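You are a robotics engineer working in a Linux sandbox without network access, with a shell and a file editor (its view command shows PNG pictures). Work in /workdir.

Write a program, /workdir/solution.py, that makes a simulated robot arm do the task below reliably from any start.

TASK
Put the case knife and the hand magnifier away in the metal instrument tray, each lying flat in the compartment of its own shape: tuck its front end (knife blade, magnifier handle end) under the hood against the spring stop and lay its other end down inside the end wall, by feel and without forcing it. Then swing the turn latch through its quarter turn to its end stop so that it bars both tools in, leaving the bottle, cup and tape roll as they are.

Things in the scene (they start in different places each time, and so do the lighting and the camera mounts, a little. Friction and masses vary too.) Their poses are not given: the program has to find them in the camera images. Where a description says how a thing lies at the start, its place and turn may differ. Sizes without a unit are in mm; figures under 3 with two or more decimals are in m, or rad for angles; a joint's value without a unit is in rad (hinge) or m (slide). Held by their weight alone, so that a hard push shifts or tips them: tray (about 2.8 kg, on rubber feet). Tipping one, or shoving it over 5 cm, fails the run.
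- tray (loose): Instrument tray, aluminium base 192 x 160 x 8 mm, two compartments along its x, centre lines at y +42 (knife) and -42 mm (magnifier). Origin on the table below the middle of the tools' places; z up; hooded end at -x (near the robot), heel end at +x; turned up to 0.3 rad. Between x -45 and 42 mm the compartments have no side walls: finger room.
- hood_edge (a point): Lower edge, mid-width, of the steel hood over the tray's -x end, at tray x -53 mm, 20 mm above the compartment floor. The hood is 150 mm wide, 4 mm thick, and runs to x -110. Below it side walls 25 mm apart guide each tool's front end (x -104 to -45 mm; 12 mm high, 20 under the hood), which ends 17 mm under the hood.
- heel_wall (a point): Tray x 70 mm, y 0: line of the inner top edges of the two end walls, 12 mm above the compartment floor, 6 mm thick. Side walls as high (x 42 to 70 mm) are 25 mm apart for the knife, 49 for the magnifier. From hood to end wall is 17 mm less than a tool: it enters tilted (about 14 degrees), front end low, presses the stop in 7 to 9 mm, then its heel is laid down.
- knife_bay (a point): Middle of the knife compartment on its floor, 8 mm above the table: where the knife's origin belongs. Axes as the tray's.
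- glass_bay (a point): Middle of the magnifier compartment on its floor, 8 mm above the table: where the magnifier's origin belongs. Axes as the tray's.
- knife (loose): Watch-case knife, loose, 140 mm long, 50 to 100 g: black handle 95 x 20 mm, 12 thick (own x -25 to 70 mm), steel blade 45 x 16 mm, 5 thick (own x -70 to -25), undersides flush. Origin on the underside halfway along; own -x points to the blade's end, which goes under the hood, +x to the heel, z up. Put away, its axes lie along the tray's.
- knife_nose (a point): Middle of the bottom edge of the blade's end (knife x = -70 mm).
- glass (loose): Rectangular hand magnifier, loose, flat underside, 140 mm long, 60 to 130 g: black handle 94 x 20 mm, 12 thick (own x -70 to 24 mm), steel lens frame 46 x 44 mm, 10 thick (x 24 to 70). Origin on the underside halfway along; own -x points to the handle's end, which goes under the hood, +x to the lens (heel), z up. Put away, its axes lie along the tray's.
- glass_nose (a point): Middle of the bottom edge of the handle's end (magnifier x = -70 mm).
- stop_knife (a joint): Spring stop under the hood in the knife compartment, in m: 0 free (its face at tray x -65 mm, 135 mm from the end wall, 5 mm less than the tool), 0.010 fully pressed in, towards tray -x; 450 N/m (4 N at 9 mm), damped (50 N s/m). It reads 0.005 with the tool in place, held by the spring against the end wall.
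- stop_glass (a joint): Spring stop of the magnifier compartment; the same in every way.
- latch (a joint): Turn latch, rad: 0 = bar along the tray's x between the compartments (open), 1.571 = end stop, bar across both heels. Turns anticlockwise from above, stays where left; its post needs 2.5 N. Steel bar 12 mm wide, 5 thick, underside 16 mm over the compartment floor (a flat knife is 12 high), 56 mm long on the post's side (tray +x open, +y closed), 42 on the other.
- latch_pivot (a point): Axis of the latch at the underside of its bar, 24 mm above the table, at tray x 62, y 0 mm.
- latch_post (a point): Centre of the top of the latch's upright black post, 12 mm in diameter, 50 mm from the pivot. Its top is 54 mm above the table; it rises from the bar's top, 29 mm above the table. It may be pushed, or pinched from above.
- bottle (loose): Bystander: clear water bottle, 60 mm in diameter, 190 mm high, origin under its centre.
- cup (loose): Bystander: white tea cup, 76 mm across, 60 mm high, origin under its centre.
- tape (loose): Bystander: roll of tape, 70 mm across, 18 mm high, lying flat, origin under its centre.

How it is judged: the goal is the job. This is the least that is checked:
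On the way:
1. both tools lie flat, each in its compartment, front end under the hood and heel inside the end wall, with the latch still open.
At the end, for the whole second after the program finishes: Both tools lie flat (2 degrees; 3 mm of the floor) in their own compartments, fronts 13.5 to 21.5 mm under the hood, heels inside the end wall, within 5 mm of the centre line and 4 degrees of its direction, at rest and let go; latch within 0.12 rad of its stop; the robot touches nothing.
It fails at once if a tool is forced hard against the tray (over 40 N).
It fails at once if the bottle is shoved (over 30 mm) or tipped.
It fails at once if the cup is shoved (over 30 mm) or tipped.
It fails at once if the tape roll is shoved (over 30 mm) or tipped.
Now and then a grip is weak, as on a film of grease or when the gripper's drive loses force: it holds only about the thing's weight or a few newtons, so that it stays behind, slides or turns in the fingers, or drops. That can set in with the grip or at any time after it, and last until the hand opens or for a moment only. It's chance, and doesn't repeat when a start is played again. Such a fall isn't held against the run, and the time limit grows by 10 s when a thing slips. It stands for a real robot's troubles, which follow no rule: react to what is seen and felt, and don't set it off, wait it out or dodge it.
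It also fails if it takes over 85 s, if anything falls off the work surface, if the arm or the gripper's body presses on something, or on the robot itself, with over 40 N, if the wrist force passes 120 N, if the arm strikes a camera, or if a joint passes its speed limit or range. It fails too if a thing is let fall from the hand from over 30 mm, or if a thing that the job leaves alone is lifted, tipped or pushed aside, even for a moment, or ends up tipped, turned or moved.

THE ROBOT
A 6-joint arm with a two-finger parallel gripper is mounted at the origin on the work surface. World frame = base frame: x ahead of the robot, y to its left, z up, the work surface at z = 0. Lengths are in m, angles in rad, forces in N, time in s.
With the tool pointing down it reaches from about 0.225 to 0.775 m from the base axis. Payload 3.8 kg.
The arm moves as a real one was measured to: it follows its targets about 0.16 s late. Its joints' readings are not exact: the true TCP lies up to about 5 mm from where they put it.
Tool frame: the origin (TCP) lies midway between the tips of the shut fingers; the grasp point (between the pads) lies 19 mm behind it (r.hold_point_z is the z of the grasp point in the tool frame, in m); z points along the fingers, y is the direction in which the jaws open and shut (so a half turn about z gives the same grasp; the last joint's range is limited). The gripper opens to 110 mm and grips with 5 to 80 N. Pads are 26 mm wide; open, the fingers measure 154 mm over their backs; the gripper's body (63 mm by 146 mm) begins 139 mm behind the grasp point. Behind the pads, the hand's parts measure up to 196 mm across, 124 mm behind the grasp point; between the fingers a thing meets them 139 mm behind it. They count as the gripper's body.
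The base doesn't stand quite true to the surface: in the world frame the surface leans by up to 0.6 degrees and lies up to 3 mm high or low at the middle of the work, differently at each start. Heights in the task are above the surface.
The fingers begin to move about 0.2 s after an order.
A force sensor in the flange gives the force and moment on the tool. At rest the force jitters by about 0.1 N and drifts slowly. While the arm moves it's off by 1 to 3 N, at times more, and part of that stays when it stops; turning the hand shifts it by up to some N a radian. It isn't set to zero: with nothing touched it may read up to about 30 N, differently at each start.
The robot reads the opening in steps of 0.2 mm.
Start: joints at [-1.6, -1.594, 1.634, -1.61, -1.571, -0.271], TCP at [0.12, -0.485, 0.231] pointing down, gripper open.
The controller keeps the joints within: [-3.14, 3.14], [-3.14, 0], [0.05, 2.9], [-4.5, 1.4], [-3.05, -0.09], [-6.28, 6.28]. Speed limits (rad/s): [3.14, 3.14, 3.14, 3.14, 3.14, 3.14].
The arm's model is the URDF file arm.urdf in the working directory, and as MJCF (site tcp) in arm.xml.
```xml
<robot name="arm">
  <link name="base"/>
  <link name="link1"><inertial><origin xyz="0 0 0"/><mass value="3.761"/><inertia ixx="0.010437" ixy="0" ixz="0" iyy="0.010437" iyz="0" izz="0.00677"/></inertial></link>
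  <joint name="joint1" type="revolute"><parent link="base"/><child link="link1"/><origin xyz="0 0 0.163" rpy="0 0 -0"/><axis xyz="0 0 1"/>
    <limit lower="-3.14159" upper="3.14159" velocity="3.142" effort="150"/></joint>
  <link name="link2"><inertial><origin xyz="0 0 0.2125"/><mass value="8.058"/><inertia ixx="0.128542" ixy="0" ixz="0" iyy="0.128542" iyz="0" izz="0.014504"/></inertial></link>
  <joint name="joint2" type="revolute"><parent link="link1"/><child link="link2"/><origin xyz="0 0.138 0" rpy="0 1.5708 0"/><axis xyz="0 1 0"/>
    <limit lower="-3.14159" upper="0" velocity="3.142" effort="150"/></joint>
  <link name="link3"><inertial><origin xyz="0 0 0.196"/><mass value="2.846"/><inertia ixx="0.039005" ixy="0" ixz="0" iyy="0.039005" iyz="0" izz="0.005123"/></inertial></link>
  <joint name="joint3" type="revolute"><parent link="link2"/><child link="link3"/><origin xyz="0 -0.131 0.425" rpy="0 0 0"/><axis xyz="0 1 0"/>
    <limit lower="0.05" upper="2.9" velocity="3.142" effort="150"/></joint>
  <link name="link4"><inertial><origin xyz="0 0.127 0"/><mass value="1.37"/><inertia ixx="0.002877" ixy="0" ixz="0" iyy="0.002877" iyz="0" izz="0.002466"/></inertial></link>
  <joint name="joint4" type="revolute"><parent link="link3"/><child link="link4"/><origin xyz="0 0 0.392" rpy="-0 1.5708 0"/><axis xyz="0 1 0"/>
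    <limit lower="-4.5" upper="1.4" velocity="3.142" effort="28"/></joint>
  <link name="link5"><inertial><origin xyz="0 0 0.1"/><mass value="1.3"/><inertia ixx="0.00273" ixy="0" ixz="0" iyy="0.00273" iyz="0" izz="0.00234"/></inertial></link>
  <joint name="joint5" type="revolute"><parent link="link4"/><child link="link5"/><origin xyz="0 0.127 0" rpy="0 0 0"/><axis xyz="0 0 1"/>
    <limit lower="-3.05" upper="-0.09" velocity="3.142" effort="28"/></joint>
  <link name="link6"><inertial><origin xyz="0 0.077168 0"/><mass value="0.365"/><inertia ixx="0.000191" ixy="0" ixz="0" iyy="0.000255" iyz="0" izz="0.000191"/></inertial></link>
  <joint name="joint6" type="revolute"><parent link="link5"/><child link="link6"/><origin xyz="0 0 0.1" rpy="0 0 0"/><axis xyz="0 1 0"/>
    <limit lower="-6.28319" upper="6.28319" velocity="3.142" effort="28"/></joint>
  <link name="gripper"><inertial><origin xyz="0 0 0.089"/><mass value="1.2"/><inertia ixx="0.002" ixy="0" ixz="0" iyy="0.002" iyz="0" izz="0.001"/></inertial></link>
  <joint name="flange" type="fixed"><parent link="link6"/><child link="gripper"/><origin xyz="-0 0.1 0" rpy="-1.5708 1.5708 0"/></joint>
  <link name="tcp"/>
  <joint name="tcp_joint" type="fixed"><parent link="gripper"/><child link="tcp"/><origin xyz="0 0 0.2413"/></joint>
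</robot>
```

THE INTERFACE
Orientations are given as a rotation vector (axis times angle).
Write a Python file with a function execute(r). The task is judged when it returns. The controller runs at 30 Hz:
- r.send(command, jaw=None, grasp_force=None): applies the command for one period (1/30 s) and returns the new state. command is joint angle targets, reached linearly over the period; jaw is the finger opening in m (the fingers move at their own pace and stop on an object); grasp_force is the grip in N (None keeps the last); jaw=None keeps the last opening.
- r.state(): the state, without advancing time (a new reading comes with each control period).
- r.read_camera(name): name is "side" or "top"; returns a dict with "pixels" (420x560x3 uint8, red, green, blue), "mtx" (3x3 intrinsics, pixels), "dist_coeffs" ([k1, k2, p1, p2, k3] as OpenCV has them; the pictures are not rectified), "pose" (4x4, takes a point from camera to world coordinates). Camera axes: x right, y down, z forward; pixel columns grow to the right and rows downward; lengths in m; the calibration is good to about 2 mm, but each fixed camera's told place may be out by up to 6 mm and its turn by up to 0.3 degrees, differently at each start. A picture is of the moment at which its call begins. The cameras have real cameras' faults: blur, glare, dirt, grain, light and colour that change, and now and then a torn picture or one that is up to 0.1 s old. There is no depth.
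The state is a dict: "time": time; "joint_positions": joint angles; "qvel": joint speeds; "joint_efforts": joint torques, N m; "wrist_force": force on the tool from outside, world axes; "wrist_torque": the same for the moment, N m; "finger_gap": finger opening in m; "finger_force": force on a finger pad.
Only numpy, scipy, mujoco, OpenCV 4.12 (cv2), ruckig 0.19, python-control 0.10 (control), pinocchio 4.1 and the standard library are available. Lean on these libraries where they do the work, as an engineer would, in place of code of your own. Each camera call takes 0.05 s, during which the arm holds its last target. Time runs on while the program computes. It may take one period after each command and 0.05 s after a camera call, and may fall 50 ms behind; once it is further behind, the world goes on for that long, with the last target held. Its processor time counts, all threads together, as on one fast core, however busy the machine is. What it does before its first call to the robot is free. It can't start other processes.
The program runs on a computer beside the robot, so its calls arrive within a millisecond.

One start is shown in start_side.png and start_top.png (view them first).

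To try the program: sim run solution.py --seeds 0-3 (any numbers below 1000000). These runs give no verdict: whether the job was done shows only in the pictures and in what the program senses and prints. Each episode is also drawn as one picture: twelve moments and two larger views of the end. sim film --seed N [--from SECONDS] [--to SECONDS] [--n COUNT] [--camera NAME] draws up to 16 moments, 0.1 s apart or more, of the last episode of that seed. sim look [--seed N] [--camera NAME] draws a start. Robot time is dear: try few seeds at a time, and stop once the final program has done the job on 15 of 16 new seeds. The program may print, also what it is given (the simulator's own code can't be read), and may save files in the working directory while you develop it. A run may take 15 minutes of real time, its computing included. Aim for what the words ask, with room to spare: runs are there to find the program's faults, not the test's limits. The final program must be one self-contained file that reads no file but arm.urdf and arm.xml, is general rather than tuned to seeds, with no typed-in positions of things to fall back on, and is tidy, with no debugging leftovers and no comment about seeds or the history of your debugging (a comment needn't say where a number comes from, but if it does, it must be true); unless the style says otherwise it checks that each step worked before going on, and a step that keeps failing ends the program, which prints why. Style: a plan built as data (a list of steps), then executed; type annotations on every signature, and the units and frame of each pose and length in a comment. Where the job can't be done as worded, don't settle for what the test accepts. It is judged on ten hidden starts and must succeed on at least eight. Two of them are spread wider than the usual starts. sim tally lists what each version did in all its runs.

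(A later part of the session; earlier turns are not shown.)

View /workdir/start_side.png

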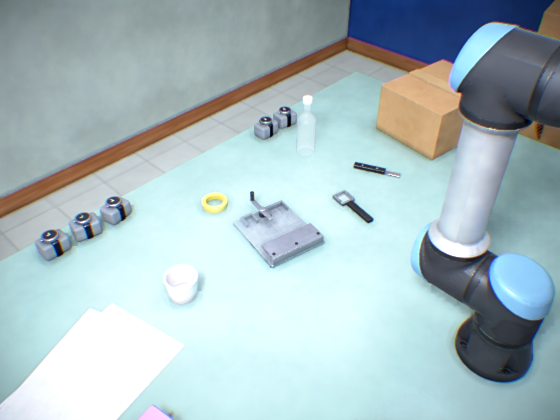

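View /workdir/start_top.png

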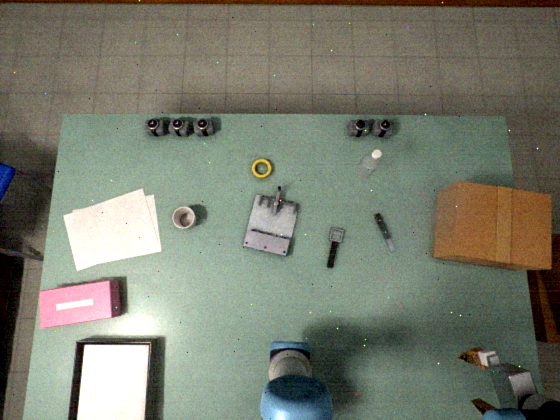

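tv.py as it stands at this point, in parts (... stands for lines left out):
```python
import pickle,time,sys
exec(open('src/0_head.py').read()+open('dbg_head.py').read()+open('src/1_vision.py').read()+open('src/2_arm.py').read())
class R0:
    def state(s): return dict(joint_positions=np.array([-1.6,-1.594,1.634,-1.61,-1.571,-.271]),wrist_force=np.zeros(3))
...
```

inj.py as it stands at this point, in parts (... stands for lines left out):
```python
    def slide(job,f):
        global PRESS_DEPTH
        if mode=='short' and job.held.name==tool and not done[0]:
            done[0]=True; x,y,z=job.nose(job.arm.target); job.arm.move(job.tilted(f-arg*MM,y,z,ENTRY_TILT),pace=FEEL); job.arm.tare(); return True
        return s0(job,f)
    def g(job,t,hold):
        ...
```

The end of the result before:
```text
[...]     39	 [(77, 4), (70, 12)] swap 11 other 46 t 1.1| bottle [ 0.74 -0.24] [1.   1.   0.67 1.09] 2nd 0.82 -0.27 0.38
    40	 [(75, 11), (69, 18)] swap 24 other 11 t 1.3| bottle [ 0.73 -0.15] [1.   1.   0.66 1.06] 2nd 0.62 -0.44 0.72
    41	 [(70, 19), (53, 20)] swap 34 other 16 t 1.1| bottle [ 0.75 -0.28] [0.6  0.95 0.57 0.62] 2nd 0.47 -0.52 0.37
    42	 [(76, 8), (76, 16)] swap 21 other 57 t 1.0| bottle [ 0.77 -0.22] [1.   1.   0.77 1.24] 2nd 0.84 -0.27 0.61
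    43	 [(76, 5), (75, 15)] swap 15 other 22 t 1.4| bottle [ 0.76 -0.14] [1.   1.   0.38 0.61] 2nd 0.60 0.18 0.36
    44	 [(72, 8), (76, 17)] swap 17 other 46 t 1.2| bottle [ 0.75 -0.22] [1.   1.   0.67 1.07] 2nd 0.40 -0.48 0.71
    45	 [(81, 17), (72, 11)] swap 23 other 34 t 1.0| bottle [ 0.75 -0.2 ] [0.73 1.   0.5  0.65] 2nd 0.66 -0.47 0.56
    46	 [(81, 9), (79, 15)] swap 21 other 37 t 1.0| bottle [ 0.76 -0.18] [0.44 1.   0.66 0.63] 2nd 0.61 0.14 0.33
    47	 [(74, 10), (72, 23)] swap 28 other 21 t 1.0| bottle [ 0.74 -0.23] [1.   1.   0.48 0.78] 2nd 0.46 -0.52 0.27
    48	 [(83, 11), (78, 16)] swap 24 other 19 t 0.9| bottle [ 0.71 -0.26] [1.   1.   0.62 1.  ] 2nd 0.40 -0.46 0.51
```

```bash
cd /workdir; python3 - <<'E'
from sub import sub
sub('src/1_vision.py',('''        whiteness = view.plan(BOTTLE_CAP_Z).min(2)
        spot = cv2.GaussianBlur(whiteness, (0, 0), 1.8) - cv2.GaussianBlur(whiteness, (0, 0), 5)
        caps.append(np.clip(spot, 0, 0.2) / 0.2)
''','''        spot = dark_spots(-view.plan(BOTTLE_CAP_Z).min(2), 2.5)
        caps.append(spot / (spot + 0.08))
'''),
("def spot_centre(",'''def dark_spots(image: Array, size: float) -> Array:
    """Response to round dark spots about `size` pixels in radius; lines and edges give little."""
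    smooth = cv2.GaussianBlur(image, (0, 0), size)
    uu, vv, uv = (cv2.Sobel(smooth, -1, *order) for order in ((2, 0), (0, 2), (1, 1)))
    return np.maximum((uu + vv) / 2 - 0.7 * np.hypot((uu - vv) / 2, uv), 0)


def spot_centre('''),
('''    smooth = cv2.GaussianBlur(np.log(grey + 20), (0, 0), 0.8)
    uu, vv, uv = (cv2.Sobel(smooth, -1, *order) for order in ((2, 0), (0, 2), (1, 1)))
    spots = np.sqrt(np.maximum((uu + vv) / 2 - 0.7 * np.hypot((uu - vv) / 2, uv), 0))
''','''    spots = np.sqrt(dark_spots(np.log(grey + 20), 0.8))
'''),
("(caps[0] + 0.4) * (caps[1] + 0.15)","(caps[0] + 0.25) * (caps[1] + 0.05)"))
E
cat > t7.py <<'E'
from t4 import *
import multiprocessing as mp
def one(i):
    V,tray=aligned(load(i)); b=find_bottle(*V); s=DBG[-1]; far=np.hypot(PLAN_X[None]-b[0],PLAN_Y[:,None]-b[1])>.05; j,k=np.unravel_index(s.argmax(),s.shape); j2,k2=np.unravel_index((s*far).argmax(),s.shape)
    return f"{i} {b.round(2)} {np.round([d[j,k] for d in DBG],2)} 2nd {PLAN_X[k2]:.2f} {PLAN_Y[j2]:.2f} ratio {(s*far).max()/s.max():.2f}"
with mp.Pool(4) as p: print('\n'.join(p.map(one,range(48))))
E
OMP_NUM_THREADS=1 python3 t7.py
```

```text
0 [ 0.74 -0.2 ] [0.52 0.54 0.65 0.29] 2nd 0.80 -0.26 ratio 0.13
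1 [ 0.72 -0.19] [0.46 0.52 0.61 0.24] 2nd 0.16 -0.55 ratio 0.16
2 [ 0.76 -0.21] [0.56 0.57 0.57 0.29] 2nd 0.41 -0.48 ratio 0.24
3 [ 0.7  -0.17] [0.51 0.61 0.55 0.28] 2nd 0.62 0.19 ratio 0.30
4 [ 0.71 -0.17] [0.52 0.62 0.29 0.15] 2nd 0.66 -0.47 ratio 0.28
5 [ 0.74 -0.18] [0.49 0.58 0.64 0.3 ] 2nd 0.56 0.25 ratio 0.24
6 [ 0.72 -0.2 ] [0.53 0.49 0.55 0.23] 2nd 0.45 -0.50 ratio 0.19
7 [ 0.74 -0.19] [0.53 0.59 0.68 0.34] 2nd 0.38 0.27 ratio 0.13
8 [ 0.74 -0.2 ] [0.47 0.58 0.46 0.21] 2nd 0.64 -0.44 ratio 0.24
9 [ 0.72 -0.12] [0.14 0.6  0.58 0.14] 2nd 0.44 -0.60 ratio 0.25
10 [ 0.76 -0.17] [0.53 0.72 0.64 0.38] 2nd 0.54 0.13 ratio 0.09
11 [ 0.69 -0.28] [0.   0.42 0.5  0.06] 2nd 0.42 -0.26 ratio 0.64
12 [ 0.74 -0.21] [0.33 0.47 0.68 0.21] 2nd 0.45 -0.48 ratio 0.22
13 [ 0.74 -0.22] [0.48 0.47 0.74 0.28] 2nd 0.54 0.26 ratio 0.51
14 [ 0.74 -0.2 ] [0.55 0.48 0.52 0.22] 2nd 0.46 -0.48 ratio 0.16
15 [ 0.73 -0.25] [0.55 0.5  0.57 0.25] 2nd 0.58 0.22 ratio 0.14
16 [ 0.75 -0.21] [0.55 0.54 0.56 0.26] 2nd 0.40 -0.47 ratio 0.13
17 [ 0.74 -0.14] [0.51 0.56 0.53 0.24] 2nd 0.45 -0.50 ratio 0.32
18 [ 0.7  -0.28] [0.47 0.53 0.62 0.26] 2nd 0.44 -0.48 ratio 0.24
19 [ 0.75 -0.14] [0.55 0.74 0.74 0.47] 2nd 0.81 -0.20 ratio 0.14
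20 [ 0.7  -0.14] [0.45 0.68 0.48 0.24] 2nd 0.41 -0.50 ratio 0.20
21 [ 0.76 -0.17] [0.43 0.68 0.59 0.29] 2nd 0.46 -0.60 ratio 0.23
22 [ 0.68 -0.19] [0.47 0.55 0.62 0.27] 2nd 0.45 -0.48 ratio 0.20
23 [ 0.76 -0.24] [0.36 0.55 0.65 0.24] 2nd 0.50 0.13 ratio 0.14
24 [ 0.74 -0.18] [0.57 0.66 0.58 0.33] 2nd 0.40 -0.46 ratio 0.14
25 [ 0.76 -0.18] [0.26 0.69 0.58 0.22] 2nd 0.46 -0.51 ratio 0.38
26 [ 0.74 -0.24] [0.5  0.53 0.59 0.25] 2nd 0.22 -0.59 ratio 0.19
27 [ 0.7  -0.22] [0.29 0.44 0.6  0.16] 2nd 0.58 0.20 ratio 0.34
28 [ 0.73 -0.22] [0.37 0.38 0.6  0.16] 2nd 0.61 0.20 ratio 0.33
29 [ 0.74 -0.18] [0.48 0.57 0.57 0.26] 2nd 0.18 -0.58 ratio 0.21
30 [ 0.76 -0.25] [0.46 0.5  0.41 0.16] 2nd 0.45 -0.60 ratio 0.38
31 [ 0.72 -0.17] [0.51 0.64 0.64 0.33] 2nd 0.77 -0.22 ratio 0.22
32 [ 0.74 -0.21] [0.53 0.62 0.54 0.28] 2nd 0.16 -0.57 ratio 0.19
33 [ 0.71 -0.18] [0.47 0.7  0.7  0.38] 2nd 0.45 -0.49 ratio 0.23
34 [ 0.71 -0.21] [0.55 0.5  0.34 0.15] 2nd 0.16 0.03 ratio 0.17
35 [ 0.75 -0.18] [0.41 0.59 0.59 0.25] 2nd 0.78 -0.22 ratio 0.17
36 [ 0.74 -0.17] [0.55 0.65 0.57 0.32] 2nd 0.38 0.14 ratio 0.13
37 [ 0.74 -0.22] [0.46 0.44 0.56 0.2 ] 2nd 0.46 0.34 ratio 0.36
38 [ 0.75 -0.24] [0.48 0.47 0.67 0.25] 2nd 0.71 -0.20 ratio 0.17
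39 [ 0.74 -0.16] [0.46 0.66 0.64 0.33] 2nd 0.46 0.28 ratio 0.20
40 [ 0.75 -0.28] [0.27 0.47 0.56 0.15] 2nd 0.46 -0.49 ratio 0.28
41 [ 0.78 -0.21] [0.45 0.53 0.75 0.3 ] 2nd 0.86 -0.20 ratio 0.16
42 [ 0.76 -0.14] [0.44 0.56 0.39 0.16] 2nd 0.60 0.18 ratio 0.38
43 [ 0.76 -0.22] [0.57 0.5  0.65 0.3 ] 2nd 0.82 -0.28 ratio 0.23
44 [ 0.75 -0.2 ] [0.32 0.6  0.5  0.19] 2nd 0.63 -0.44 ratio 0.29
45 [ 0.77 -0.18] [0.21 0.71 0.68 0.24] 2nd 0.59 0.18 ratio 0.35
46 [ 0.74 -0.23] [0.45 0.53 0.48 0.19] 2nd 0.71 -0.19 ratio 0.30
47 [ 0.71 -0.26] [0.46 0.46 0.63 0.23] 2nd 0.40 -0.46 ratio 0.25
```

```bash
cd /workdir; python3 - <<'E'
from sub import sub
sub('src/1_vision.py',("-> tuple[Array, float]:\n    \"\"\"World pose of the tray by the hood's screws, which shadows do not shift, and their contrast.","-> tuple[Array, Array]:\n    \"\"\"World pose of the tray by the hood's screws, which shadows do not shift, and each screw's contrast."),
("    return rough @ frame(x, y, 0, yaw), best[0]","    return rough @ frame(x, y, 0, yaw), map_coordinates(spots, best[1].T[::-1], order=1)"))
sub('src/2_arm.py',("        joints, jacobian = self.joints.copy(), np.zeros((6, 6))\n","        if np.hypot(*pose[:2, 3]) < NEAREST_REACH:\n            raise StepFailed(\"the hand would come too near the base\")\n        joints, jacobian = self.joints.copy(), np.zeros((6, 6))\n"),
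("JOINT_SPEED =","NEAREST_REACH = 0.23  # m from the base axis\nJOINT_SPEED ="))
sub('src/3_job.py',
("SCREW_CONTRAST = 0.55  # least that counts as seeing the screws","SCREW_CONTRAST = 0.45  # least that counts as seeing a screw"),
('''        seen, contrast = tray_from_screws(view, self.tray)
''','''        if camera not in self.tray_skew:
            return
        seen, contrast = tray_from_screws(view, self.tray)
'''),
("round(contrast,2)) #DBG","contrast.round(2)) #DBG"),
("        if contrast > SCREW_CONTRAST and np.abs(apply(moved, SCREWS) - apply(self.tray, SCREWS)).max() > 1.2 * MM:",
 "        nudge = np.abs(apply(moved, SCREWS) - apply(self.tray, SCREWS)).max()\n        if contrast.min() > SCREW_CONTRAST and nudge > 1.2 * MM:"),
("    weights = np.array([CAMERA_TRUST[name] * (contrast > SCREW_CONTRAST) for name, (_, contrast) in seen.items()])\n",
 "    weights = np.array([CAMERA_TRUST[name] * (np.median(contrast) > SCREW_CONTRAST) * (0.1 + contrast.min()) ** 2\n                        for name, (_, contrast) in seen.items()])\n"),
('''pose) if weight else frame()
                     for (name, (pose, _)), weight in zip(seen.items(), weights)}''','''pose)
                     for name, (pose, contrast) in seen.items() if contrast.min() > SCREW_CONTRAST}'''),
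("z = LOW_CARRY_Z if start_y < BESIDE_TRAY_Y else","z = LOW_CARRY_Z if start_y < -95 * MM else"),
("frame(z=35 * MM) @ resting), pace=CARRY)","frame(z=50 * MM) @ resting), pace=CARRY)"),
('''    arm.order_jaw(WIDE_JAW, LIGHT_GRIP)
    if np.linalg.norm((above - arm.target)[:3, 3]) > 20 * MM:
        job.travel(frame(z=14 * MM) @ above)
    require(not arm.move(above, pace=NEAR, until=lambda: arm.state["finger_force"] > 2), "a finger came down on something")
''','''    neighbours = tray_scene(job.tray, job.latch) + job.tool_scene(but=tool)
    crowded = any(finger_floor(neighbours, above @ frame(y=side)) > -np.inf for side in (-6 * MM, 6 * MM))
    arm.order_jaw(NARROW_JAW + 2 * MM if crowded else WIDE_JAW, LIGHT_GRIP)
    job.travel(frame(z=14 * MM) @ above)
    landed = arm.move(above, pace=NEAR, until=lambda: arm.state["finger_force"] > 2)
    require(not landed, "a finger came down on something")
'''),
('''def slide_in(job: Job, face_x: float) -> bool:''','''def slide_in(job: Job, face_x: float) -> Literal["pressed", "blocked", "slack"]:'''),
("face_x (m, tray frame) is where the nose meets the stop. False if something blocks it sooner.","face_x (m, tray frame) is where the nose should meet the stop. The depth is judged by the spring's\n    force, which holds even if the tool slides in the fingers; \"slack\" means that no spring was felt."),
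('''            require(blocked or force[0] > 0.4 * pressed_force, "the spring stop was not felt")
            return bool(depth > 3 * MM)''','''            if depth < 3 * MM:
                return "blocked"
            return "pressed" if blocked or force[0] > 0.4 * pressed_force else "slack"'''),
('''        if slide_in(job, face_x):
            return
''','''        outcome = slide_in(job, face_x)
        if outcome == "pressed":
            return
        if outcome == "slack":
            lower_heel(job, tool)
            raise StepFailed("the spring stop was not felt")
'''),
('''def lay_down(job: Job, tool: Tool) -> None:
    """Lower the heel about the nose's top edge, so that the stop stays pressed, and let go."""''','''def lower_heel(job: Job, tool: Tool) -> bool:
    """Turn the tool down about its nose's top edge, which keeps the stop pressed, and let go where it rests.

    Returns whether it came to rest flat.
    """'''),
('''    require(landed and heel_lift < np.radians(2), "the heel did not come down inside the end wall")
''','''    return bool(landed and heel_lift < np.radians(2))


def lay_down(job: Job, tool: Tool) -> None:
    require(lower_heel(job, tool), "the heel did not come down inside the end wall")
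'''))
sub('src/0_head.py',("Callable, Sequence","Callable, Literal, Sequence"))
sub('inj.py',("job.arm.tare(); return True","job.arm.tare(); return 'pressed'"))
E
cat > t8.py <<'E'
from t4 import *
import multiprocessing as mp
def one(i):
    V=load(i); R=search_tray(V); return i,[tray_from_screws(v,R)[1] for v in V]
with mp.Pool(4) as p:
    for i,c in p.map(one,range(48)):
        if np.min(c)<.62: print(i,np.round(c,2).tolist())
E
OMP_NUM_THREADS=1 python3 t8.py; sh mk.sh; awk 'length>120{print FILENAME": "FNR": "length}' solution.py; sed -n '/^# -* arm$/,$p' solution.py | head -420
```

```bash
cd /workdir; sed -n '/^def pick_from_table/,$p' solution.py
```

```text
12 [[0.7300000190734863, 0.800000011920929, 0.7699999809265137], [0.5199999809265137, 0.5199999809265137, 0.6299999952316284]]
23 [[0.6700000166893005, 0.699999988079071, 0.6100000143051147], [1.0099999904632568, 0.9200000166893005, 1.0099999904632568]]
28 [[0.5899999737739563, 0.6299999952316284, 0.6700000166893005], [0.949999988079071, 1.0199999809265137, 1.0199999809265137]]
33 [[0.8700000047683716, 0.8500000238418579, 0.7900000214576721], [0.5199999809265137, 0.6899999976158142, 0.9200000166893005]]
44 [[0.6700000166893005, 0.7400000095367432, 0.800000011920929], [0.44999998807907104, 0.75, 0.8299999833106995]]
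46 [[0.8199999928474426, 0.8299999833106995, 0.8600000143051147], [0.9200000166893005, 0.6499999761581421, 0.4099999964237213]]
solution.py: 679: 122
solution.py: 1159: 121
# ----------------------------------------------------------------------------------------- arm

TCP_IN_HAND = frame(pitch=np.pi)
LIGHT_GRIP, FIRM_GRIP = 5.0, 25.0  # N
PINCH_SPEED = 20 * MM  # m/s
TIP_CLEARANCE = 1.5 * MM  # of the fingertips over what they have touched
NEAREST_REACH = 0.23  # m from the base axis
JOINT_SPEED = 2.8  # rad/s, never exceeded
ARM_STIFFNESS = 8e3  # N/m: how far a force pushes the joints' readings off their targets
CONTACT_STIFFNESS = 14e3  # N/m: of the fingers against something hard


@dataclass(frozen=True)
class Pace:
    speed: float  # m/s
    acceleration: float  # m/s^2
    turn: float = 1.2  # rad/s


FAST, CARRY, NEAR = Pace(0.5, 1.4), Pace(0.25, 0.7), Pace(0.06, 0.4)
GENTLE, FEEL = Pace(0.025, 0.3, 0.25), Pace(0.014, 0.3, 0.2)


class Arm:
    """Moves the hand frame in the world and reads the force sensor."""

    def __init__(self, robot: Any) -> None:
        self.robot = robot
        self.model = mujoco.MjModel.from_xml_path("arm.xml")
        self.data = mujoco.MjData(self.model)
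        self.state = robot.state()
        self.joints = np.array(self.state["joint_positions"])  # last targets, rad
        self.target = self.forward(self.joints)  # last hand pose ordered
        self.last_step = np.zeros(3)  # m, world: from the pose ordered before that
        self.jaw: float | None = None  # m
        self.grip: float | None = None  # N
        self.forces: deque[Array] = deque([np.array(self.state["wrist_force"])], maxlen=4)
        self.zero = self.forces[0]  # N, world: the reading with nothing touched

    def forward(self, joints: Array) -> Array:
        """Hand pose at some joint angles (rad)."""
        self.data.qpos[:] = joints
        mujoco.mj_kinematics(self.model, self.data)
        site, pose = self.data.site("tcp"), np.eye(4)
        pose[:3, :3], pose[:3, 3] = site.xmat.reshape(3, 3), site.xpos
        return pose @ TCP_IN_HAND

    def inverse(self, pose: Array) -> Array:
        """Joint angles (rad), near the last targets, for a hand pose."""
        if np.hypot(*pose[:2, 3]) < NEAREST_REACH:
            raise StepFailed("the hand would come too near the base")
        joints, jacobian = self.joints.copy(), np.zeros((6, 6))
        for _ in range(12):
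            now = self.forward(joints)
            error = np.r_[pose[:3, 3] - now[:3, 3], Rotation.from_matrix(pose[:3, :3] @ now[:3, :3].T).as_rotvec()]
            if np.abs(error).max() < 1e-5:
                low, high = self.model.jnt_range.T
                if np.all((low < joints) & (joints < high)):
                    return joints
                break
            mujoco.mj_comPos(self.model, self.data)
            mujoco.mj_jacSite(self.model, self.data, jacobian[:3], jacobian[3:], self.data.site("tcp").id)
            joints += np.linalg.solve(jacobian, error)
        raise StepFailed(f"the hand cannot go on to {np.round(pose[:3, 3], 3)}")

    @property
    def pose(self) -> Array:
        """Hand pose by the joints' readings."""
        return self.forward(self.state["joint_positions"])

    def upper_arm(self) -> list[tuple[Array, Array, float]]:
        """Capsules (two world ends and a radius, m) that enclose the base, the shoulder and the upper arm."""
        self.forward(self.state["joint_positions"])
        link = self.data.body("link2")
        shoulder, axes = link.xpos.copy(), link.xmat.reshape(3, 3)
        elbow = shoulder + axes[:, 2] * self.model.body("link3").pos[2]
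        return [(shoulder, elbow, 0.062), (np.zeros(3), shoulder * [0, 0, 1], 0.085),
                *[(joint - 0.13 * axes[:, 1], joint + 0.02 * axes[:, 1], 0.078) for joint in (shoulder, elbow)]]

    @property
    def gap(self) -> float:
        """Finger opening, m."""
        return float(self.state["finger_gap"])

    @property
    def force(self) -> Array:
        """Force on the hand since the last tare: N, world axes."""
        return self.forces[-1] - self.zero

    def tick(self, pose: Array | None = None) -> None:
        """One period (more if a joint would be too fast) towards a hand pose, or holding the last."""
        start = self.joints
        if pose is not None:
            self.joints, self.target, self.last_step = self.inverse(pose), pose, (pose - self.target)[:3, 3]
        periods = 1 + int(np.abs(self.joints - start).max() / (JOINT_SPEED * DT))
        for joints in np.linspace(start, self.joints, periods + 1)[1:]:
            self.state = self.robot.send(joints, jaw=self.jaw, grasp_force=self.grip)
        self.forces.append(np.array(self.state["wrist_force"]))

    def wait(self, seconds: float) -> None:
        for _ in range(round(seconds / DT)):
            self.tick()

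    def tare(self, settle: float = 0.3) -> None:
        """Give the arm `settle` (s) to come to rest and take the force then as zero."""
        self.wait(settle)
        self.zero = np.mean(self.forces, 0)

    def order_jaw(self, opening: float, grip: float) -> None:
        """Set the opening (m) and grip (N) that go out with the next periods."""
        self.jaw, self.grip = opening, grip

    def move_jaw(self, opening: float, grip: float) -> float:
        """Move the fingers until they stop; returns the gap (m)."""
        self.order_jaw(opening, grip)
        self.wait(0.2)
        gaps: deque[float] = deque(maxlen=4)
        for _ in range(90):
            self.tick()
            gaps.append(self.gap)
            if len(gaps) == gaps.maxlen and np.ptp(gaps) < 0.1 * MM:
                break
        return self.gap

    def move(self, *poses: Array, pace: Pace, until: Callable[[], bool] | None = None,
             blend: float = 15 * MM) -> bool:
        """Go through hand poses, rounding corners within `blend` (m); True if `until` cut it short."""
        scale = np.array([1, 1, 1, 5, 5, 5])  # 5 rad count as 1 m
        planner, order, output = Ruckig(6, DT), InputParameter(6), OutputParameter(6)
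        order.synchronization = Synchronization.Phase
        order.max_velocity = [pace.speed] * 3 + [pace.turn] * 3
        order.max_acceleration = pace.acceleration * scale
        order.max_jerk = 12 * pace.acceleration * scale
        order.current_position = coordinates(self.target)
        for pose in poses:
            goal = coordinates(pose)
            order.target_position = goal
            while True:
                arrived = planner.update(order, output) != Result.Working
                output.pass_to_input(order)
                self.tick(frame(*output.new_position))
                if until is not None and until():
                    return True
                if arrived or (pose is not poses[-1] and np.abs((goal - output.new_position) / scale).max() < blend):
                    break
        return False

    def brake(self) -> None:
        """Run out smoothly from a move that was cut short."""
        step = self.last_step
        for share in (0.8, 0.6, 0.4, 0.2):
            self.tick(frame(*share * step) @ self.target)

    def touch_down(self, depth: float, limit: float = 3.5) -> Array | None:
        """Sink by up to `depth` (m) until a force of `limit` (N); returns the hand pose at first touch."""
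        self.tare()
        if not self.move(frame(z=-depth) @ self.target, pace=FEEL, until=lambda: self.force[2] > limit):
            return None
        touch = frame(z=self.pose[2, 3] + self.force[2] / CONTACT_STIFFNESS - self.target[2, 3]) @ self.target
        self.tick(frame(z=TIP_CLEARANCE) @ touch)
        return touch

    def centre_on(self, width: float) -> Array | None:
        """Pinch a fixed thing about `width` (m) across lightly and yield until both fingers press alike.

        The fingers close slowly and the hand gives way at first touch, lest the thing be shoved.
        Returns the hand pose then, or None if there is no such thing between the fingers.
        """
        opening, balanced = self.gap, 0
        across = self.target[:3, 1]
        self.tare(0.25)
        for jaw in np.arange(opening, width - 8 * MM, -PINCH_SPEED * DT):
            self.order_jaw(jaw, LIGHT_GRIP)
            self.tick()
            push = across @ self.force
            if abs(push) > 1.0 and self.state["finger_force"] > 0.2:
                self.tick(self.target @ frame(y=np.sign(push) * max(self.gap - width + 1 * MM, 0) / 2))
                break
        self.move_jaw(0, LIGHT_GRIP)
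        for _ in range(60):
            push = across @ self.force
            balanced = balanced + 1 if abs(push) < 1.5 else 0
            if balanced == 3:
                break
            self.tick(self.target @ frame(y=0.5 * (across @ (self.pose - self.target)[:3, 3] + push / CONTACT_STIFFNESS)))
        centred = self.pose if balanced == 3 and abs(self.gap - width) < 6 * MM else None
        self.order_jaw(opening, LIGHT_GRIP)
        self.wait(0.3)
        return centred


# --------------------------------------------------------------------------------------- steps

CAMERA_TRUST = {"top": 0.6, "side": 0.4}  # weights for the tray's pose
SCREW_CONTRAST = 0.45  # least that counts as seeing a screw
WIDE_JAW, NARROW_JAW = 40 * MM, 30 * MM  # openings on the table and among the tray's walls
TRAVEL_Z = 85 * MM  # of the empty fingers, tray frame: over the latch post and the cup
LOW_CARRY_Z, HIGH_CARRY_Z = 42 * MM, 75 * MM  # of a tool's underside, tray frame: over the hood, over the cup
BESIDE_TRAY_Y = -135 * MM  # tray frame
BOTTLE_BERTH = 150 * MM  # from the bottle's axis to the TCP as it passes
ENTRY_X = -37 * MM  # tray frame: where a nose is lowered, short of the guide walls
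ENTRY_TILT = np.radians(12)
NOSE_HOVER = 1.5 * MM  # over the floor while sliding in
PRESS_DEPTH = 8 * MM  # of the spring stop
PRESS_SPEED = 12 * MM  # m/s
STOP_DAMPING = 50.0  # N s/m
BLOCKED_FORCE = 7.0  # N: more than the spring stop gives
LATCH_STOP_FORCE = 2.6  # N of pad force, which reads half a one-sided push: twice what the post needs
BUMP_FORCE = 11.0  # N: more than the sensor errs by while a tool is carried


@dataclass
class Job:
    """The robot and what it knows. Poses are in the world as the arm's joints measure it."""
    arm: Arm
    park: Array  # hand pose from which the arm hides nothing
    tray: Array = field(default_factory=frame)
    latch: float = 0.0  # rad
    bottle: Array = field(default_factory=lambda: np.zeros(2))  # x, y in m; set by the first look
    camera_shift: dict[str, Array] = field(default_factory=dict)  # m, world: added to the told place
    tray_skew: dict[str, Array] = field(default_factory=dict)  # the tray as a camera shows it, tray frame
    tools: dict[Tool, Array] = field(default_factory=dict)  # last known poses
    homes: dict[Tool, Array] = field(default_factory=dict)  # free places on the table
    seated: set[Tool] = field(default_factory=set)
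    bad_grips: list[Array] = field(default_factory=list)  # hand poses at which gripping has failed
    held: Tool | None = None
    hold: Array = field(default_factory=frame)  # the hand in the held tool's frame
    tray_felt: bool = False

    def look(self, camera: str, count: int) -> View:
        """The median of some pictures, which drops grain and tears."""
        shots = [self.arm.robot.read_camera(camera) for _ in range(count)]
        image = np.median([shot["pixels"] for shot in shots], 0).astype(np.float32)
        pose = frame(*self.camera_shift.get(camera, ())) @ np.array(shots[0]["pose"])
        view = View(image, np.array(shots[0]["mtx"]), np.array(shots[0]["dist_coeffs"]), pose,
                    np.ones(image.shape[:2], bool))
        return view.without(self.arm.upper_arm())

    def follow_tray(self, camera: str, view: View) -> None:
        """Take note if a picture shows that the tray has been nudged."""
        if camera not in self.tray_skew:
            return
        seen, contrast = tray_from_screws(view, self.tray)
        moved = seen @ np.linalg.inv(self.tray_skew[camera])
        nudge = np.abs(apply(moved, SCREWS) - apply(self.tray, SCREWS)).max()
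        if contrast.min() > SCREW_CONTRAST and nudge > 1.2 * MM:
            self.tray = moved
            self.tools.update({tool: moved @ tool.bay for tool in self.seated})

    def shift_scene(self, shift: ArrayLike) -> None:
        """Move all that the cameras have told by `shift` (m, tray axes)."""
        world = self.tray[:3, :3] @ shift
        self.tray, self.bottle = frame(*world) @ self.tray, self.bottle + world[:2]
        self.camera_shift = {name: old + world for name, old in self.camera_shift.items()}
        self.tools = {tool: frame(*world) @ pose for tool, pose in self.tools.items()}

    def tool_scene(self, but: Tool | None = None) -> Scene:
        return [(tool.boxes, pose) for tool, pose in self.tools.items() if tool is not but]

    def tilted(self, x: float, y: float, z: float, tilt: float) -> Array:
        """Hand pose that puts the held tool's nose at x, y, z (m, frame of its bay), heel up by `tilt` (rad)."""
        return self.tray @ self.held.bay @ frame(x, y, z, pitch=-tilt) @ frame(HALF_LENGTH) @ self.hold

    def nose(self, hand: Array) -> Array:
        """The held tool's nose (m, frame of its bay) at a hand pose."""
        return between(self.tray @ self.held.bay, hand @ np.linalg.inv(self.hold) @ frame(-HALF_LENGTH))[:3, 3]

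    def level_at(self, pose: Array, z: float) -> Array:
        """A level hand pose over `pose`, at height z (m, tray frame)."""
        x, y, _, yaw, _, _ = coordinates(pose)
        return frame(x, y, self.tray[2, 3] + z, yaw)

    def round_bottle(self, *poses: Array) -> list[Array]:
        """The hand poses of a path, with detours on the robot's side wherever it passes near the bottle."""
        path = [self.arm.target]
        for pose in poses:
            start, leg = path[-1][:2, 3], (pose - path[-1])[:2, 3]
            share = (self.bottle - start) @ leg / max(leg @ leg, 1e-9)
            if 0.05 < share < 0.95 and np.linalg.norm(start + share * leg - self.bottle) < BOTTLE_BERTH - 5 * MM:
                aside = np.array([-leg[1], leg[0]]) / np.linalg.norm(leg)
                detour = frame(*(1 - share) * coordinates(path[-1]) + share * coordinates(pose))
                detour[:2, 3] = self.bottle - np.sign(aside @ self.bottle) * aside * BOTTLE_BERTH
                path.append(detour)
            path.append(pose)
        return path[1:]

    def travel(self, goal: Array) -> None:
        """Take the empty hand up, across and down to a hand pose."""
        arm = self.arm
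        rise = max(self.tray[2, 3] + TRAVEL_Z - arm.target[2, 3], 0)
        over = frame(z=max(self.tray[2, 3] + TRAVEL_Z - goal[2, 3], 0)) @ goal
        arm.move(*self.round_bottle(frame(z=rise) @ arm.target, over, goal), pace=FAST, blend=12 * MM)

    def has_tool(self) -> bool:
        """Whether the finger gap is that of a gripped handle; the fingers flex by some mm."""
        return HANDLE_WIDTH - 8 * MM < self.arm.gap < HANDLE_WIDTH + 3 * MM

    def carry(self, *poses: Array, pace: Pace, limit: float = BUMP_FORCE) -> None:
        """Move with a tool in hand; stops if it is lost or meets a force of `limit` (N)."""
        arm = self.arm
        recent: deque[Array] = deque([arm.force], maxlen=12)

        def bumped() -> bool:
            recent.append(arm.force)
            return bool(np.linalg.norm(recent[-1] - recent[0]) > limit)

        if arm.move(*poses, pace=pace, until=lambda: bumped() or not self.has_tool(), blend=8 * MM):
            if not self.has_tool():
                arm.brake()
                raise StepFailed("the tool slipped out of the fingers")
            arm.tick(arm.pose)
            raise StepFailed("the tool met something on the way")


def require(condition: bool, complaint: str) -> None:
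    if not condition:
        raise StepFailed(complaint)


def find_things(job: Job) -> None:
    """First look: find the tray, make the cameras agree on it, and find the tools on the table."""
    job.camera_shift = {}
    views = {name: job.look(name, 5) for name in CAMERA_TRUST}
    rough = search_tray(list(views.values()))
    seen = {name: tray_from_screws(view, rough) for name, view in views.items()}
    weights = np.array([CAMERA_TRUST[name] * (np.median(contrast) > SCREW_CONTRAST) * (0.1 + contrast.min()) ** 2
                        for name, (_, contrast) in seen.items()])
    require(weights.any(), "the tray is not to be seen")
    tray = frame(*np.average([coordinates(pose) for pose, _ in seen.values()], 0, weights))
    shifts = {name: (apply(tray, SCREWS[1]) - apply(pose, SCREWS[1])) * (weight > 0)
              for (name, (pose, _)), weight in zip(seen.items(), weights)}
    heel_shift, job.latch = fit_heel_end(replace(views["side"], pose=frame(*shifts["side"]) @ views["side"].pose), tray)
    shifts["side"] = shifts["side"] - heel_shift
    aligned = [replace(view, pose=frame(*shifts[name]) @ view.pose) for name, view in views.items()]
    job.tools = find_tools(aligned, tray_scene(tray), {tool: tray[:3, 0] for tool in TOOLS}, anywhere=False)
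    job.tray, job.camera_shift, job.bottle = tray, shifts, find_bottle(*aligned)
    job.tray_skew = {name: between(tray, frame(*shifts[name]) @ pose)
                     for name, (pose, contrast) in seen.items() if contrast.min() > SCREW_CONTRAST}


def feel_tray(job: Job) -> None:
    """Correct the scene by touch: z on the tray's floor, y on the latch's pivot, x on its post."""
    arm = job.arm
    arm.order_jaw(WIDE_JAW, LIGHT_GRIP)
    job.travel(job.tray @ frame(-12 * MM, 0, FLOOR_Z + 13 * MM))
    floor = arm.touch_down(26 * MM)
    require(floor is not None, "the tray's floor was not felt")
    job.shift_scene([0, 0, between(job.tray, floor)[2, 3] - FLOOR_Z])

    pivot = job.tray @ PIVOT @ frame(z=1 * MM)
    arm.move(frame(z=pivot[2, 3] - arm.target[2, 3]) @ arm.target, pivot, pace=CARRY, blend=4 * MM)
    centred = arm.centre_on(PIVOT_WIDTH)
    require(centred is not None, "the latch's pivot was not felt")
    job.shift_scene([0, between(pivot, centred)[1, 3], 0])

    post = job.tray @ PIVOT @ frame(yaw=job.latch) @ frame(POST_RADIUS, 0, 14 * MM, np.pi / 2)
    arm.move(frame(z=40 * MM) @ arm.target, frame(z=26 * MM) @ post, post, pace=replace(FAST, turn=2.4), blend=5 * MM)
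    centred = arm.centre_on(POST_WIDTH)
    require(centred is not None, "the latch's post was not felt")
    job.shift_scene([-between(post, centred)[1, 3], 0, 0])
    job.homes = {tool: job.level_at(pose, 0) for tool, pose in job.tools.items()}
    job.tray_felt = True


def grip(job: Job, tool: Tool, hold: Array) -> None:
    """Close the fingers on a tool; `hold` is the hand in its frame."""
    gap = job.arm.move_jaw(0, FIRM_GRIP)
    if not job.has_tool():
        job.bad_grips.append(job.arm.target)
        raise StepFailed(f"the fingers closed to {gap / MM:.0f} mm, not on the handle")
    job.held, job.hold = tool, hold


def release(job: Job) -> None:
    job.tools[job.held] = job.arm.target @ np.linalg.inv(job.hold)
    job.held = None
    require(job.arm.move_jaw(NARROW_JAW, FIRM_GRIP) > NARROW_JAW - 4 * MM, "the fingers did not open")


def pick_from_table(job: Job, tool: Tool) -> None:
    """Feel for the table astride the handle, so that the tool's underside is known, and grip."""
    arm = job.arm
    above = job.level_at(job.tools[tool] @ frame(tool.grip_x), 11 * MM)
    neighbours = tray_scene(job.tray, job.latch) + job.tool_scene(but=tool)
    crowded = any(finger_floor(neighbours, above @ frame(y=side)) > -np.inf for side in (-6 * MM, 6 * MM))
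    arm.order_jaw(NARROW_JAW + 2 * MM if crowded else WIDE_JAW, LIGHT_GRIP)
    job.travel(frame(z=14 * MM) @ above)
    landed = arm.move(above, pace=NEAR, until=lambda: arm.state["finger_force"] > 2)
    require(not landed, "a finger came down on something")
    table = arm.touch_down(22 * MM)
    require(table is not None, "the table was not felt")
    arm.wait(0.1)
    grip(job, tool, frame(tool.grip_x, 0, TIP_CLEARANCE))


def finger_floor(scene: Scene, hand: Array) -> float:
    """World height (m) of the highest thing under the open fingers at a hand pose."""
    sides = np.r_[-27:-12:3, 15:30:3]
    tips = apply(hand, np.stack(np.meshgrid(np.arange(-15, 16, 3), sides, [0]), -1).reshape(-1, 3) * MM)
    highest = -np.inf
    for boxes, pose in scene:
        local = apply(np.linalg.inv(pose), tips)[:, None] / MM
        under = np.all((boxes[:, [0, 2]] <= local[..., :2]) & (local[..., :2] <= boxes[:, [1, 3]]), -1)
        tops = tips[:, None, 2] + (boxes[:, 5] - local[..., 2]) * MM
        highest = max(highest, tops[under].max(initial=-np.inf))
    return highest


def pick_from_tray(job: Job, tool: Tool) -> None:
    """Grip a tool that lies on the tray or on the other tool, at a place where the fingers have room."""
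    arm, pose = job.arm, job.tools[tool]
    scene = tray_scene(job.tray, job.latch) + job.tool_scene()
    options = []  # (cost, hand in the tool's frame)
    for x in np.arange(tool.boxes[0, 0], tool.boxes[0, 1] + 1, 3) * MM:
        hand = pose @ frame(x, 0, TIP_CLEARANCE)
        raised = max(finger_floor(scene, hand) + TIP_CLEARANCE - hand[2, 3], 0)
        tried = sum(np.linalg.norm((hand - bad)[:2, 3]) < 10 * MM for bad in job.bad_grips)
        options.append((15 * raised + abs(x - tool.grip_x) + 0.1 * tried, frame(x, 0, TIP_CLEARANCE + raised)))
    hand = pose @ min(options, key=lambda option: option[0])[1]
    arm.order_jaw(NARROW_JAW + 2 * MM, LIGHT_GRIP)
```

```text
def pick_from_table(job: Job, tool: Tool) -> None:
    """Feel for the table astride the handle, so that the tool's underside is known, and grip."""
    arm = job.arm
    above = job.level_at(job.tools[tool] @ frame(tool.grip_x), 11 * MM)
    neighbours = tray_scene(job.tray, job.latch) + job.tool_scene(but=tool)
    crowded = any(finger_floor(neighbours, above @ frame(y=side)) > -np.inf for side in (-6 * MM, 6 * MM))
    arm.order_jaw(NARROW_JAW + 2 * MM if crowded else WIDE_JAW, LIGHT_GRIP)
    job.travel(frame(z=14 * MM) @ above)
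    landed = arm.move(above, pace=NEAR, until=lambda: arm.state["finger_force"] > 2)
    require(not landed, "a finger came down on something")
    table = arm.touch_down(22 * MM)
    require(table is not None, "the table was not felt")
    arm.wait(0.1)
    grip(job, tool, frame(tool.grip_x, 0, TIP_CLEARANCE))


def finger_floor(scene: Scene, hand: Array) -> float:
    """World height (m) of the highest thing under the open fingers at a hand pose."""
    sides = np.r_[-27:-12:3, 15:30:3]
    tips = apply(hand, np.stack(np.meshgrid(np.arange(-15, 16, 3), sides, [0]), -1).reshape(-1, 3) * MM)
    highest = -np.inf
    for boxes, pose in scene:
        local = apply(np.linalg.inv(pose), tips)[:, None] / MM
        under = np.all((boxes[:, [0, 2]] <= local[..., :2]) & (local[..., :2] <= boxes[:, [1, 3]]), -1)
        tops = tips[:, None, 2] + (boxes[:, 5] - local[..., 2]) * MM
        highest = max(highest, tops[under].max(initial=-np.inf))
    return highest


def pick_from_tray(job: Job, tool: Tool) -> None:
    """Grip a tool that lies on the tray or on the other tool, at a place where the fingers have room."""
    arm, pose = job.arm, job.tools[tool]
    scene = tray_scene(job.tray, job.latch) + job.tool_scene()
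    options = []  # (cost, hand in the tool's frame)
    for x in np.arange(tool.boxes[0, 0], tool.boxes[0, 1] + 1, 3) * MM:
        hand = pose @ frame(x, 0, TIP_CLEARANCE)
        raised = max(finger_floor(scene, hand) + TIP_CLEARANCE - hand[2, 3], 0)
        tried = sum(np.linalg.norm((hand - bad)[:2, 3]) < 10 * MM for bad in job.bad_grips)
        options.append((15 * raised + abs(x - tool.grip_x) + 0.1 * tried, frame(x, 0, TIP_CLEARANCE + raised)))
    hand = pose @ min(options, key=lambda option: option[0])[1]
    arm.order_jaw(NARROW_JAW + 2 * MM, LIGHT_GRIP)
    job.travel(frame(z=16 * MM) @ hand)
    arm.touch_down(16 * MM)
    arm.wait(0.2)
    grip(job, tool, between(pose, arm.target))


def lift(job: Job, z: float) -> list[Array]:
    """Hand poses that draw the held tool out from under the hood, if it is there, and up to z (m, tray frame)."""
    hand = job.arm.target
    ends = apply(between(job.tray, hand @ np.linalg.inv(job.hold)), [(-HALF_LENGTH, 0, 0), (HALF_LENGTH, 0, 0)])
    (x, y, height), rear = ends[ends[:, 0].argsort()]
    poses = []
    if -110 * MM < x < ENTRY_X - 6 * MM and abs(y) < 80 * MM and height < WALL_TOP_Z:
        tilt = max(0.8 * ENTRY_TILT - (rear[2] - height) / (2 * HALF_LENGTH), 0)
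        hinge = job.tray @ frame(x, y, height)
        poses.append(hinge @ frame(z=1 * MM, pitch=-tilt) @ between(hinge, hand))
        hand = frame(*job.tray[:3, 0] * (ENTRY_X - x)) @ poses[-1]
        poses.append(hand)
    return [*poses, frame(z=max(z - ends[:, 2].min(), 0)) @ hand]


def return_to_table(job: Job) -> None:
    """Lay the held tool on the table, which also levels it if it has turned in the fingers."""
    arm, home = job.arm, job.homes[job.held]
    *withdrawal, raised = lift(job, HIGH_CARRY_Z - 12 * MM)
    for pose in withdrawal:
        job.carry(pose, pace=GENTLE, limit=BLOCKED_FORCE)
    resting = home @ frame(job.hold[0, 3], 0, TIP_CLEARANCE)
    over = frame(z=raised[2, 3] - resting[2, 3]) @ resting
    job.carry(*job.round_bottle(raised, over, frame(z=50 * MM) @ resting), pace=CARRY)
    job.carry(frame(z=12 * MM) @ resting, pace=NEAR, limit=2 * BUMP_FORCE)
    require(arm.touch_down(24 * MM, limit=8.0) is not None, "the table was not felt")
    release(job)


def carry_to_bay(job: Job, tool: Tool) -> None:
    """Bring the tool low over the table to its bay and lower it tilted, nose short of the guide walls."""
    start_y = between(job.tray, job.arm.target)[1, 3]
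    z = LOW_CARRY_Z if start_y < -95 * MM else HIGH_CARRY_Z
    raised = frame(z=z) @ job.arm.target
    beside = job.tilted(ENTRY_X - 50 * MM, max(start_y, BESIDE_TRAY_Y) - tool.bay_y, z - FLOOR_Z, 0)
    over = job.tilted(ENTRY_X - 4 * MM, 0, z - FLOOR_Z, ENTRY_TILT)
    job.carry(*job.round_bottle(raised, beside), over, pace=CARRY)
    job.carry(job.tilted(ENTRY_X, 0, 9 * MM, ENTRY_TILT), pace=NEAR, limit=6.0)
    job.carry(job.tilted(ENTRY_X, 0, NOSE_HOVER, ENTRY_TILT), pace=FEEL, limit=5.0)


def raise_heel(job: Job) -> None:
    """Tilt a tool that was gripped with its nose already in the guide, and ease it off the stop."""
    x, y, _ = job.nose(job.arm.target)
    for nose_x in (x + 2 * MM, max(x, STOP_FACE_X) + 11 * MM):
        job.carry(job.tilted(nose_x, y, NOSE_HOVER, ENTRY_TILT), pace=GENTLE, limit=BLOCKED_FORCE)


def slide_in(job: Job, face_x: float) -> Literal["pressed", "blocked", "slack"]:
    """Slide the nose along the guide, yielding to its walls, until the stop is pressed in.

    face_x (m, tray frame) is where the nose should meet the stop. The depth is judged by the spring's
    force, which holds even if the tool slides in the fingers; "slack" means that no spring was felt.
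    """
    arm = job.arm
    arm.tare()
    nose, zeroed = job.nose(arm.target), False
    pressed_force = SPRING_RATE * PRESS_DEPTH + STOP_DAMPING * PRESS_SPEED
    while True:
        require(job.has_tool(), "the tool slipped out of the fingers")
        force = job.tray[:3, :3].T @ (np.mean(list(arm.forces)[-3:], 0) - arm.zero)
        rubbing = np.sign(force[1:]) * np.maximum(np.abs(force[1:]) - 1.0, 0)
        depth = face_x - job.nose(arm.pose)[0]
        if not zeroed and depth > -7 * MM and abs(force[0]) < 1.5:
            arm.zero, zeroed = arm.zero + force[0] * job.tray[:3, 0], True
            continue
        blocked = job.tray[:3, 0] @ arm.force > BLOCKED_FORCE
        pressed = depth > PRESS_DEPTH - 3 * MM and force[0] - 0.4 * np.abs(rubbing).sum() > pressed_force
        if blocked or pressed or depth > PRESS_DEPTH + 12 * MM:
            nose[0] = face_x - depth + (2 * MM if blocked else -force[0] / ARM_STIFFNESS)
            arm.tick(job.tilted(*nose, ENTRY_TILT))
            arm.wait(0.2 if blocked else 0)
            if depth < 3 * MM:
                return "blocked"
            return "pressed" if blocked or force[0] > 0.4 * pressed_force else "slack"
        nose += np.r_[-PRESS_SPEED * DT, 0.04 * MM * rubbing]
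        arm.tick(job.tilted(*nose, ENTRY_TILT))


def press_stop(job: Job, tool: Tool) -> None:
    """Tuck the nose under the hood and press the stop in, trying to either side if a guide wall blocks it."""
    face_x = STOP_FACE_X + tool.nose_height * np.sin(ENTRY_TILT)
    for side in (3 * MM, -3 * MM, None):
        outcome = slide_in(job, face_x)
        if outcome == "pressed":
            return
        if outcome == "slack":
            lower_heel(job, tool)
            raise StepFailed("the spring stop was not felt")
        x, y, z = job.nose(job.arm.target)
        require(side is not None and x > HOOD_EDGE_X + 4 * MM, "the nose does not go under the hood")
        x = max(x, ENTRY_X - 2 * MM)
        for pose in (job.tilted(x, y, z, ENTRY_TILT), job.tilted(x, side, NOSE_HOVER, ENTRY_TILT)):
            job.carry(pose, pace=GENTLE, limit=BLOCKED_FORCE)


def lower_heel(job: Job, tool: Tool) -> bool:
    """Turn the tool down about its nose's top edge, which keeps the stop pressed, and let go where it rests.

    Returns whether it came to rest flat.
    """
    arm = job.arm
    x, y, z = job.nose(arm.target)
    x -= tool.nose_height * np.sin(ENTRY_TILT)

    def resting() -> bool:
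        return bool(arm.force[2] > 4.0)

    landed = (arm.move(job.tilted(x, y, z + 1 * MM, 0), pace=Pace(0.02, 0.1, 0.25), until=resting)
              or arm.move(job.tilted(x, y, -3 * MM, 0), pace=replace(FEEL, speed=0.006), until=resting))
    heel_lift = -coordinates(between(job.tray, arm.pose))[4]
    arm.tick(frame(z=0.5 * MM) @ arm.pose)
    release(job)
    return bool(landed and heel_lift < np.radians(2))


def lay_down(job: Job, tool: Tool) -> None:
    require(lower_heel(job, tool), "the heel did not come down inside the end wall")


def step_back_and_look(job: Job) -> View:
    """Raise the hand clear of the side camera's sight of the tray, and take its picture."""
    raised = frame(z=job.tray[2, 3] + 70 * MM - job.arm.target[2, 3]) @ job.arm.target
    job.arm.move(raised, job.level_at(frame(*job.tray[:3, :3] @ [20 * MM, -30 * MM, 0]) @ raised, 115 * MM),
                 pace=FAST, blend=12 * MM)
    job.arm.wait(0.15)
    view = job.look("side", 3)
    job.follow_tray("side", view)
    return view


def confirm_seated(job: Job, tool: Tool) -> None:
    require(looks_seated(step_back_and_look(job), tool, job.tray, job.latch), "it does not lie in its compartment")
    job.tools[tool] = job.tray @ tool.bay
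    job.seated.add(tool)


def turn_latch(job: Job, goal: float) -> None:
    """Push the post along its arc to the end stop at `goal` (rad), loosely caged between the fingers."""
    arm, way = job.arm, np.sign(goal - LATCH_SHUT / 2)
    slack = (NARROW_JAW - POST_WIDTH) / 2 / POST_RADIUS  # rad by which the post trails the hand

    def hand_at(angle: float) -> Array:
        return job.tray @ PIVOT @ frame(yaw=angle) @ frame(POST_RADIUS, 0, 13 * MM)

    def swing(start: float, end: float, rate: float) -> tuple[float, bool]:
        """Turn the hand between angles (rad) at `rate` (rad/s); returns how far, and whether it was stopped."""
        for angle in np.linspace(start, end, 2 + int(abs(end - start) / (rate * DT))):
            arm.tick(hand_at(angle))
            if arm.state["finger_force"] > LATCH_STOP_FORCE:
                return angle, True
        return end, False

    arm.order_jaw(NARROW_JAW, FIRM_GRIP)
    job.travel(hand_at(job.latch))
    arm.wait(0.15)
    angle, stopped = swing(job.latch, goal + way * (slack - 0.12), 0.75)
    if not stopped:
        angle, stopped = swing(angle, goal + way * (slack + 0.25), 0.14)
    job.latch = coordinates(between(job.tray, arm.pose))[3] - way * slack
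    arm.move(hand_at(angle - way * slack), pace=NEAR)
    require(stopped and abs(job.latch - goal) < 0.15, f"the latch's end stop was not felt (at {job.latch:.2f} rad)")
    job.latch = goal


def confirm_shut(job: Job) -> None:
    view = step_back_and_look(job)
    job.latch = find_latch([view], job.tray, job.tool_scene())
    require(job.latch > LATCH_SHUT - 0.1, f"the latch is seen at {job.latch:.2f} rad")
    for tool in TOOLS:
        require(looks_seated(view, tool, job.tray, job.latch), f"the {tool.name} has left its compartment")


def survey(job: Job) -> None:
    """After a mishap: empty the hand, take the arm out of sight and see where everything is now."""
    arm = job.arm
    if job.held is not None and job.has_tool():
        try:
            return_to_table(job)
        except StepFailed as reason:
            print(f"Setting the tool down where it is: {reason}.")
            if job.has_tool():
                arm.touch_down(HIGH_CARRY_Z)
    if job.held is not None:
        release(job)
    arm.move_jaw(NARROW_JAW, LIGHT_GRIP)
    raised = frame(z=max(job.tray[2, 3] + TRAVEL_Z + 30 * MM - arm.target[2, 3], 0)) @ arm.target
    arm.move(*job.round_bottle(raised, job.park), pace=FAST, blend=25 * MM)
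    arm.wait(0.15)
    if not job.tray_felt:
        return
    views = [job.look(name, 3) for name in CAMERA_TRUST]
    side = views[-1]
    job.follow_tray("top", views[0])
    job.latch = find_latch(views, job.tray, [])
    job.seated = {tool for tool in TOOLS if looks_seated(side, tool, job.tray, job.latch)}
    job.tools.update({tool: job.tray @ tool.bay for tool in job.seated})
    others = tray_scene(job.tray, job.latch) + [(tool.boxes, job.tools[tool]) for tool in job.seated]
    loose = [tool for tool in TOOLS if tool not in job.seated]
    if loose:
        job.tools.update(find_tools(views, others, {tool: job.tools[tool][:3, 0] for tool in loose}, anywhere=True))


# ---------------------------------------------------------------------------------------- plan

MAX_FAILURES = 3  # of any one step
MAX_LOOKS = 6


@dataclass(frozen=True)
class Step:
    name: str
    run: Callable[[Job], None]


LOOK_AGAIN = Step("look again", survey)  # the plan is made anew after this step


def is_perched(job: Job, tool: Tool) -> bool:
    """Whether the tool lies with its nose in its guide and its heel on the end wall."""
    x, y, z, yaw, pitch, _ = coordinates(between(job.tray @ tool.bay, job.tools[tool]))
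    return bool(-4 * MM < x < 22 * MM and abs(y) < 6 * MM and z < 12 * MM and abs(yaw) < 0.1 and pitch < 0.03)


def pick_perched(job: Job, tool: Tool) -> None:
    """Grip a tool that rests on the floor and the end wall, which fix its height and tilt."""
    x, y, _, yaw, _, _ = coordinates(between(job.tray @ tool.bay, job.tools[tool]))
    tilt = np.arctan2(WALL_TOP_Z - FLOOR_Z, 2 * HALF_LENGTH - x)
    job.tools[tool] = job.tray @ tool.bay @ frame(max(x, 3 * MM), y, HALF_LENGTH * np.sin(tilt), yaw, -tilt)
    pick_from_tray(job, tool)


def is_on_table(job: Job, tool: Tool) -> bool:
    """Whether the tool lies flat with room for the fingers down to the table."""
    pose = job.tools[tool]
    scene = tray_scene(job.tray, job.latch) + job.tool_scene(but=tool)
    x, y, _ = apply(between(job.tray, pose), np.outer(np.linspace(-1, 1, 15), [HALF_LENGTH, 0, 0])).T
    on_tray = np.any((-114 * MM < x) & (x < 82 * MM) & (np.abs(y) < 86 * MM))
    return not on_tray and abs(coordinates(pose)[4]) < 0.12 and finger_floor(scene, pose @ frame(tool.grip_x)) == -np.inf


def stow_steps(job: Job, tool: Tool) -> list[Step]:
    """The steps that take a tool from where it lies into its compartment."""
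    fetch = [Step(f"pick up the {tool.name}", partial(pick_from_table, tool=tool)),
             Step(f"carry the {tool.name} to its compartment", partial(carry_to_bay, tool=tool))]
    if job.tray_felt and is_perched(job, tool):
        fetch = [Step(f"grip the {tool.name} anew", partial(pick_perched, tool=tool)),
                 Step(f"raise the {tool.name}'s heel", raise_heel)]
    elif job.tray_felt and not is_on_table(job, tool):
        return [Step(f"take the {tool.name} from where it fell", partial(pick_from_tray, tool=tool)),
                Step(f"lay the {tool.name} on the table", return_to_table), LOOK_AGAIN]
    return [*fetch,
            Step(f"press the {tool.name} against its stop", partial(press_stop, tool=tool)),
            Step(f"lay the {tool.name} down", partial(lay_down, tool=tool)),
            Step(f"check the {tool.name}", partial(confirm_seated, tool=tool))]


def make_plan(job: Job) -> list[Step]:
    """All that is left to do, given what is known."""
    plan = []
    if not job.tray_felt:
        plan += [Step("find the tray and the tools", find_things), Step("feel the tray", feel_tray)]
    loose = [tool for tool in TOOLS if tool not in job.seated]
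    if job.tray_felt:
        loose.sort(key=partial(is_on_table, job))
    if loose and job.latch > 0.3:
        plan.append(Step("open the latch", partial(turn_latch, goal=0.0)))
    for tool in loose:
        plan += stow_steps(job, tool)
    if loose or job.latch < LATCH_SHUT - 0.05:
        plan.append(Step("shut the latch", partial(turn_latch, goal=LATCH_SHUT)))
    return [*plan, Step("check the tray", confirm_shut)]


def execute(r: Any) -> None:
    """Run the plan; when a step fails, look again and plan anew from what is seen."""
    cv2.setNumThreads(1)
    arm = Arm(r)
    job = Job(arm, park=frame(*arm.target[:3, 3], yaw=-0.7))
    failures: Counter[str] = Counter()
    plan, looks = make_plan(job), 0
    while plan:
        step = plan.pop(0)
        try:
            step.run(job)
        except StepFailed as reason:
            print(f"Could not {step.name}: {reason}.")
            failures[step.name] += 1
            if failures[step.name] == MAX_FAILURES:
                print(f"Giving up: this step has failed {MAX_FAILURES} times.")
                return
            plan = [LOOK_AGAIN]
        else:
            if step is LOOK_AGAIN:
                looks += 1
                if looks > MAX_LOOKS:
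                    print(f"Giving up: the job is not done after {MAX_LOOKS} fresh starts.")
                    return
                plan = make_plan(job)
    print("Both tools are put away and the latch is shut.")
```

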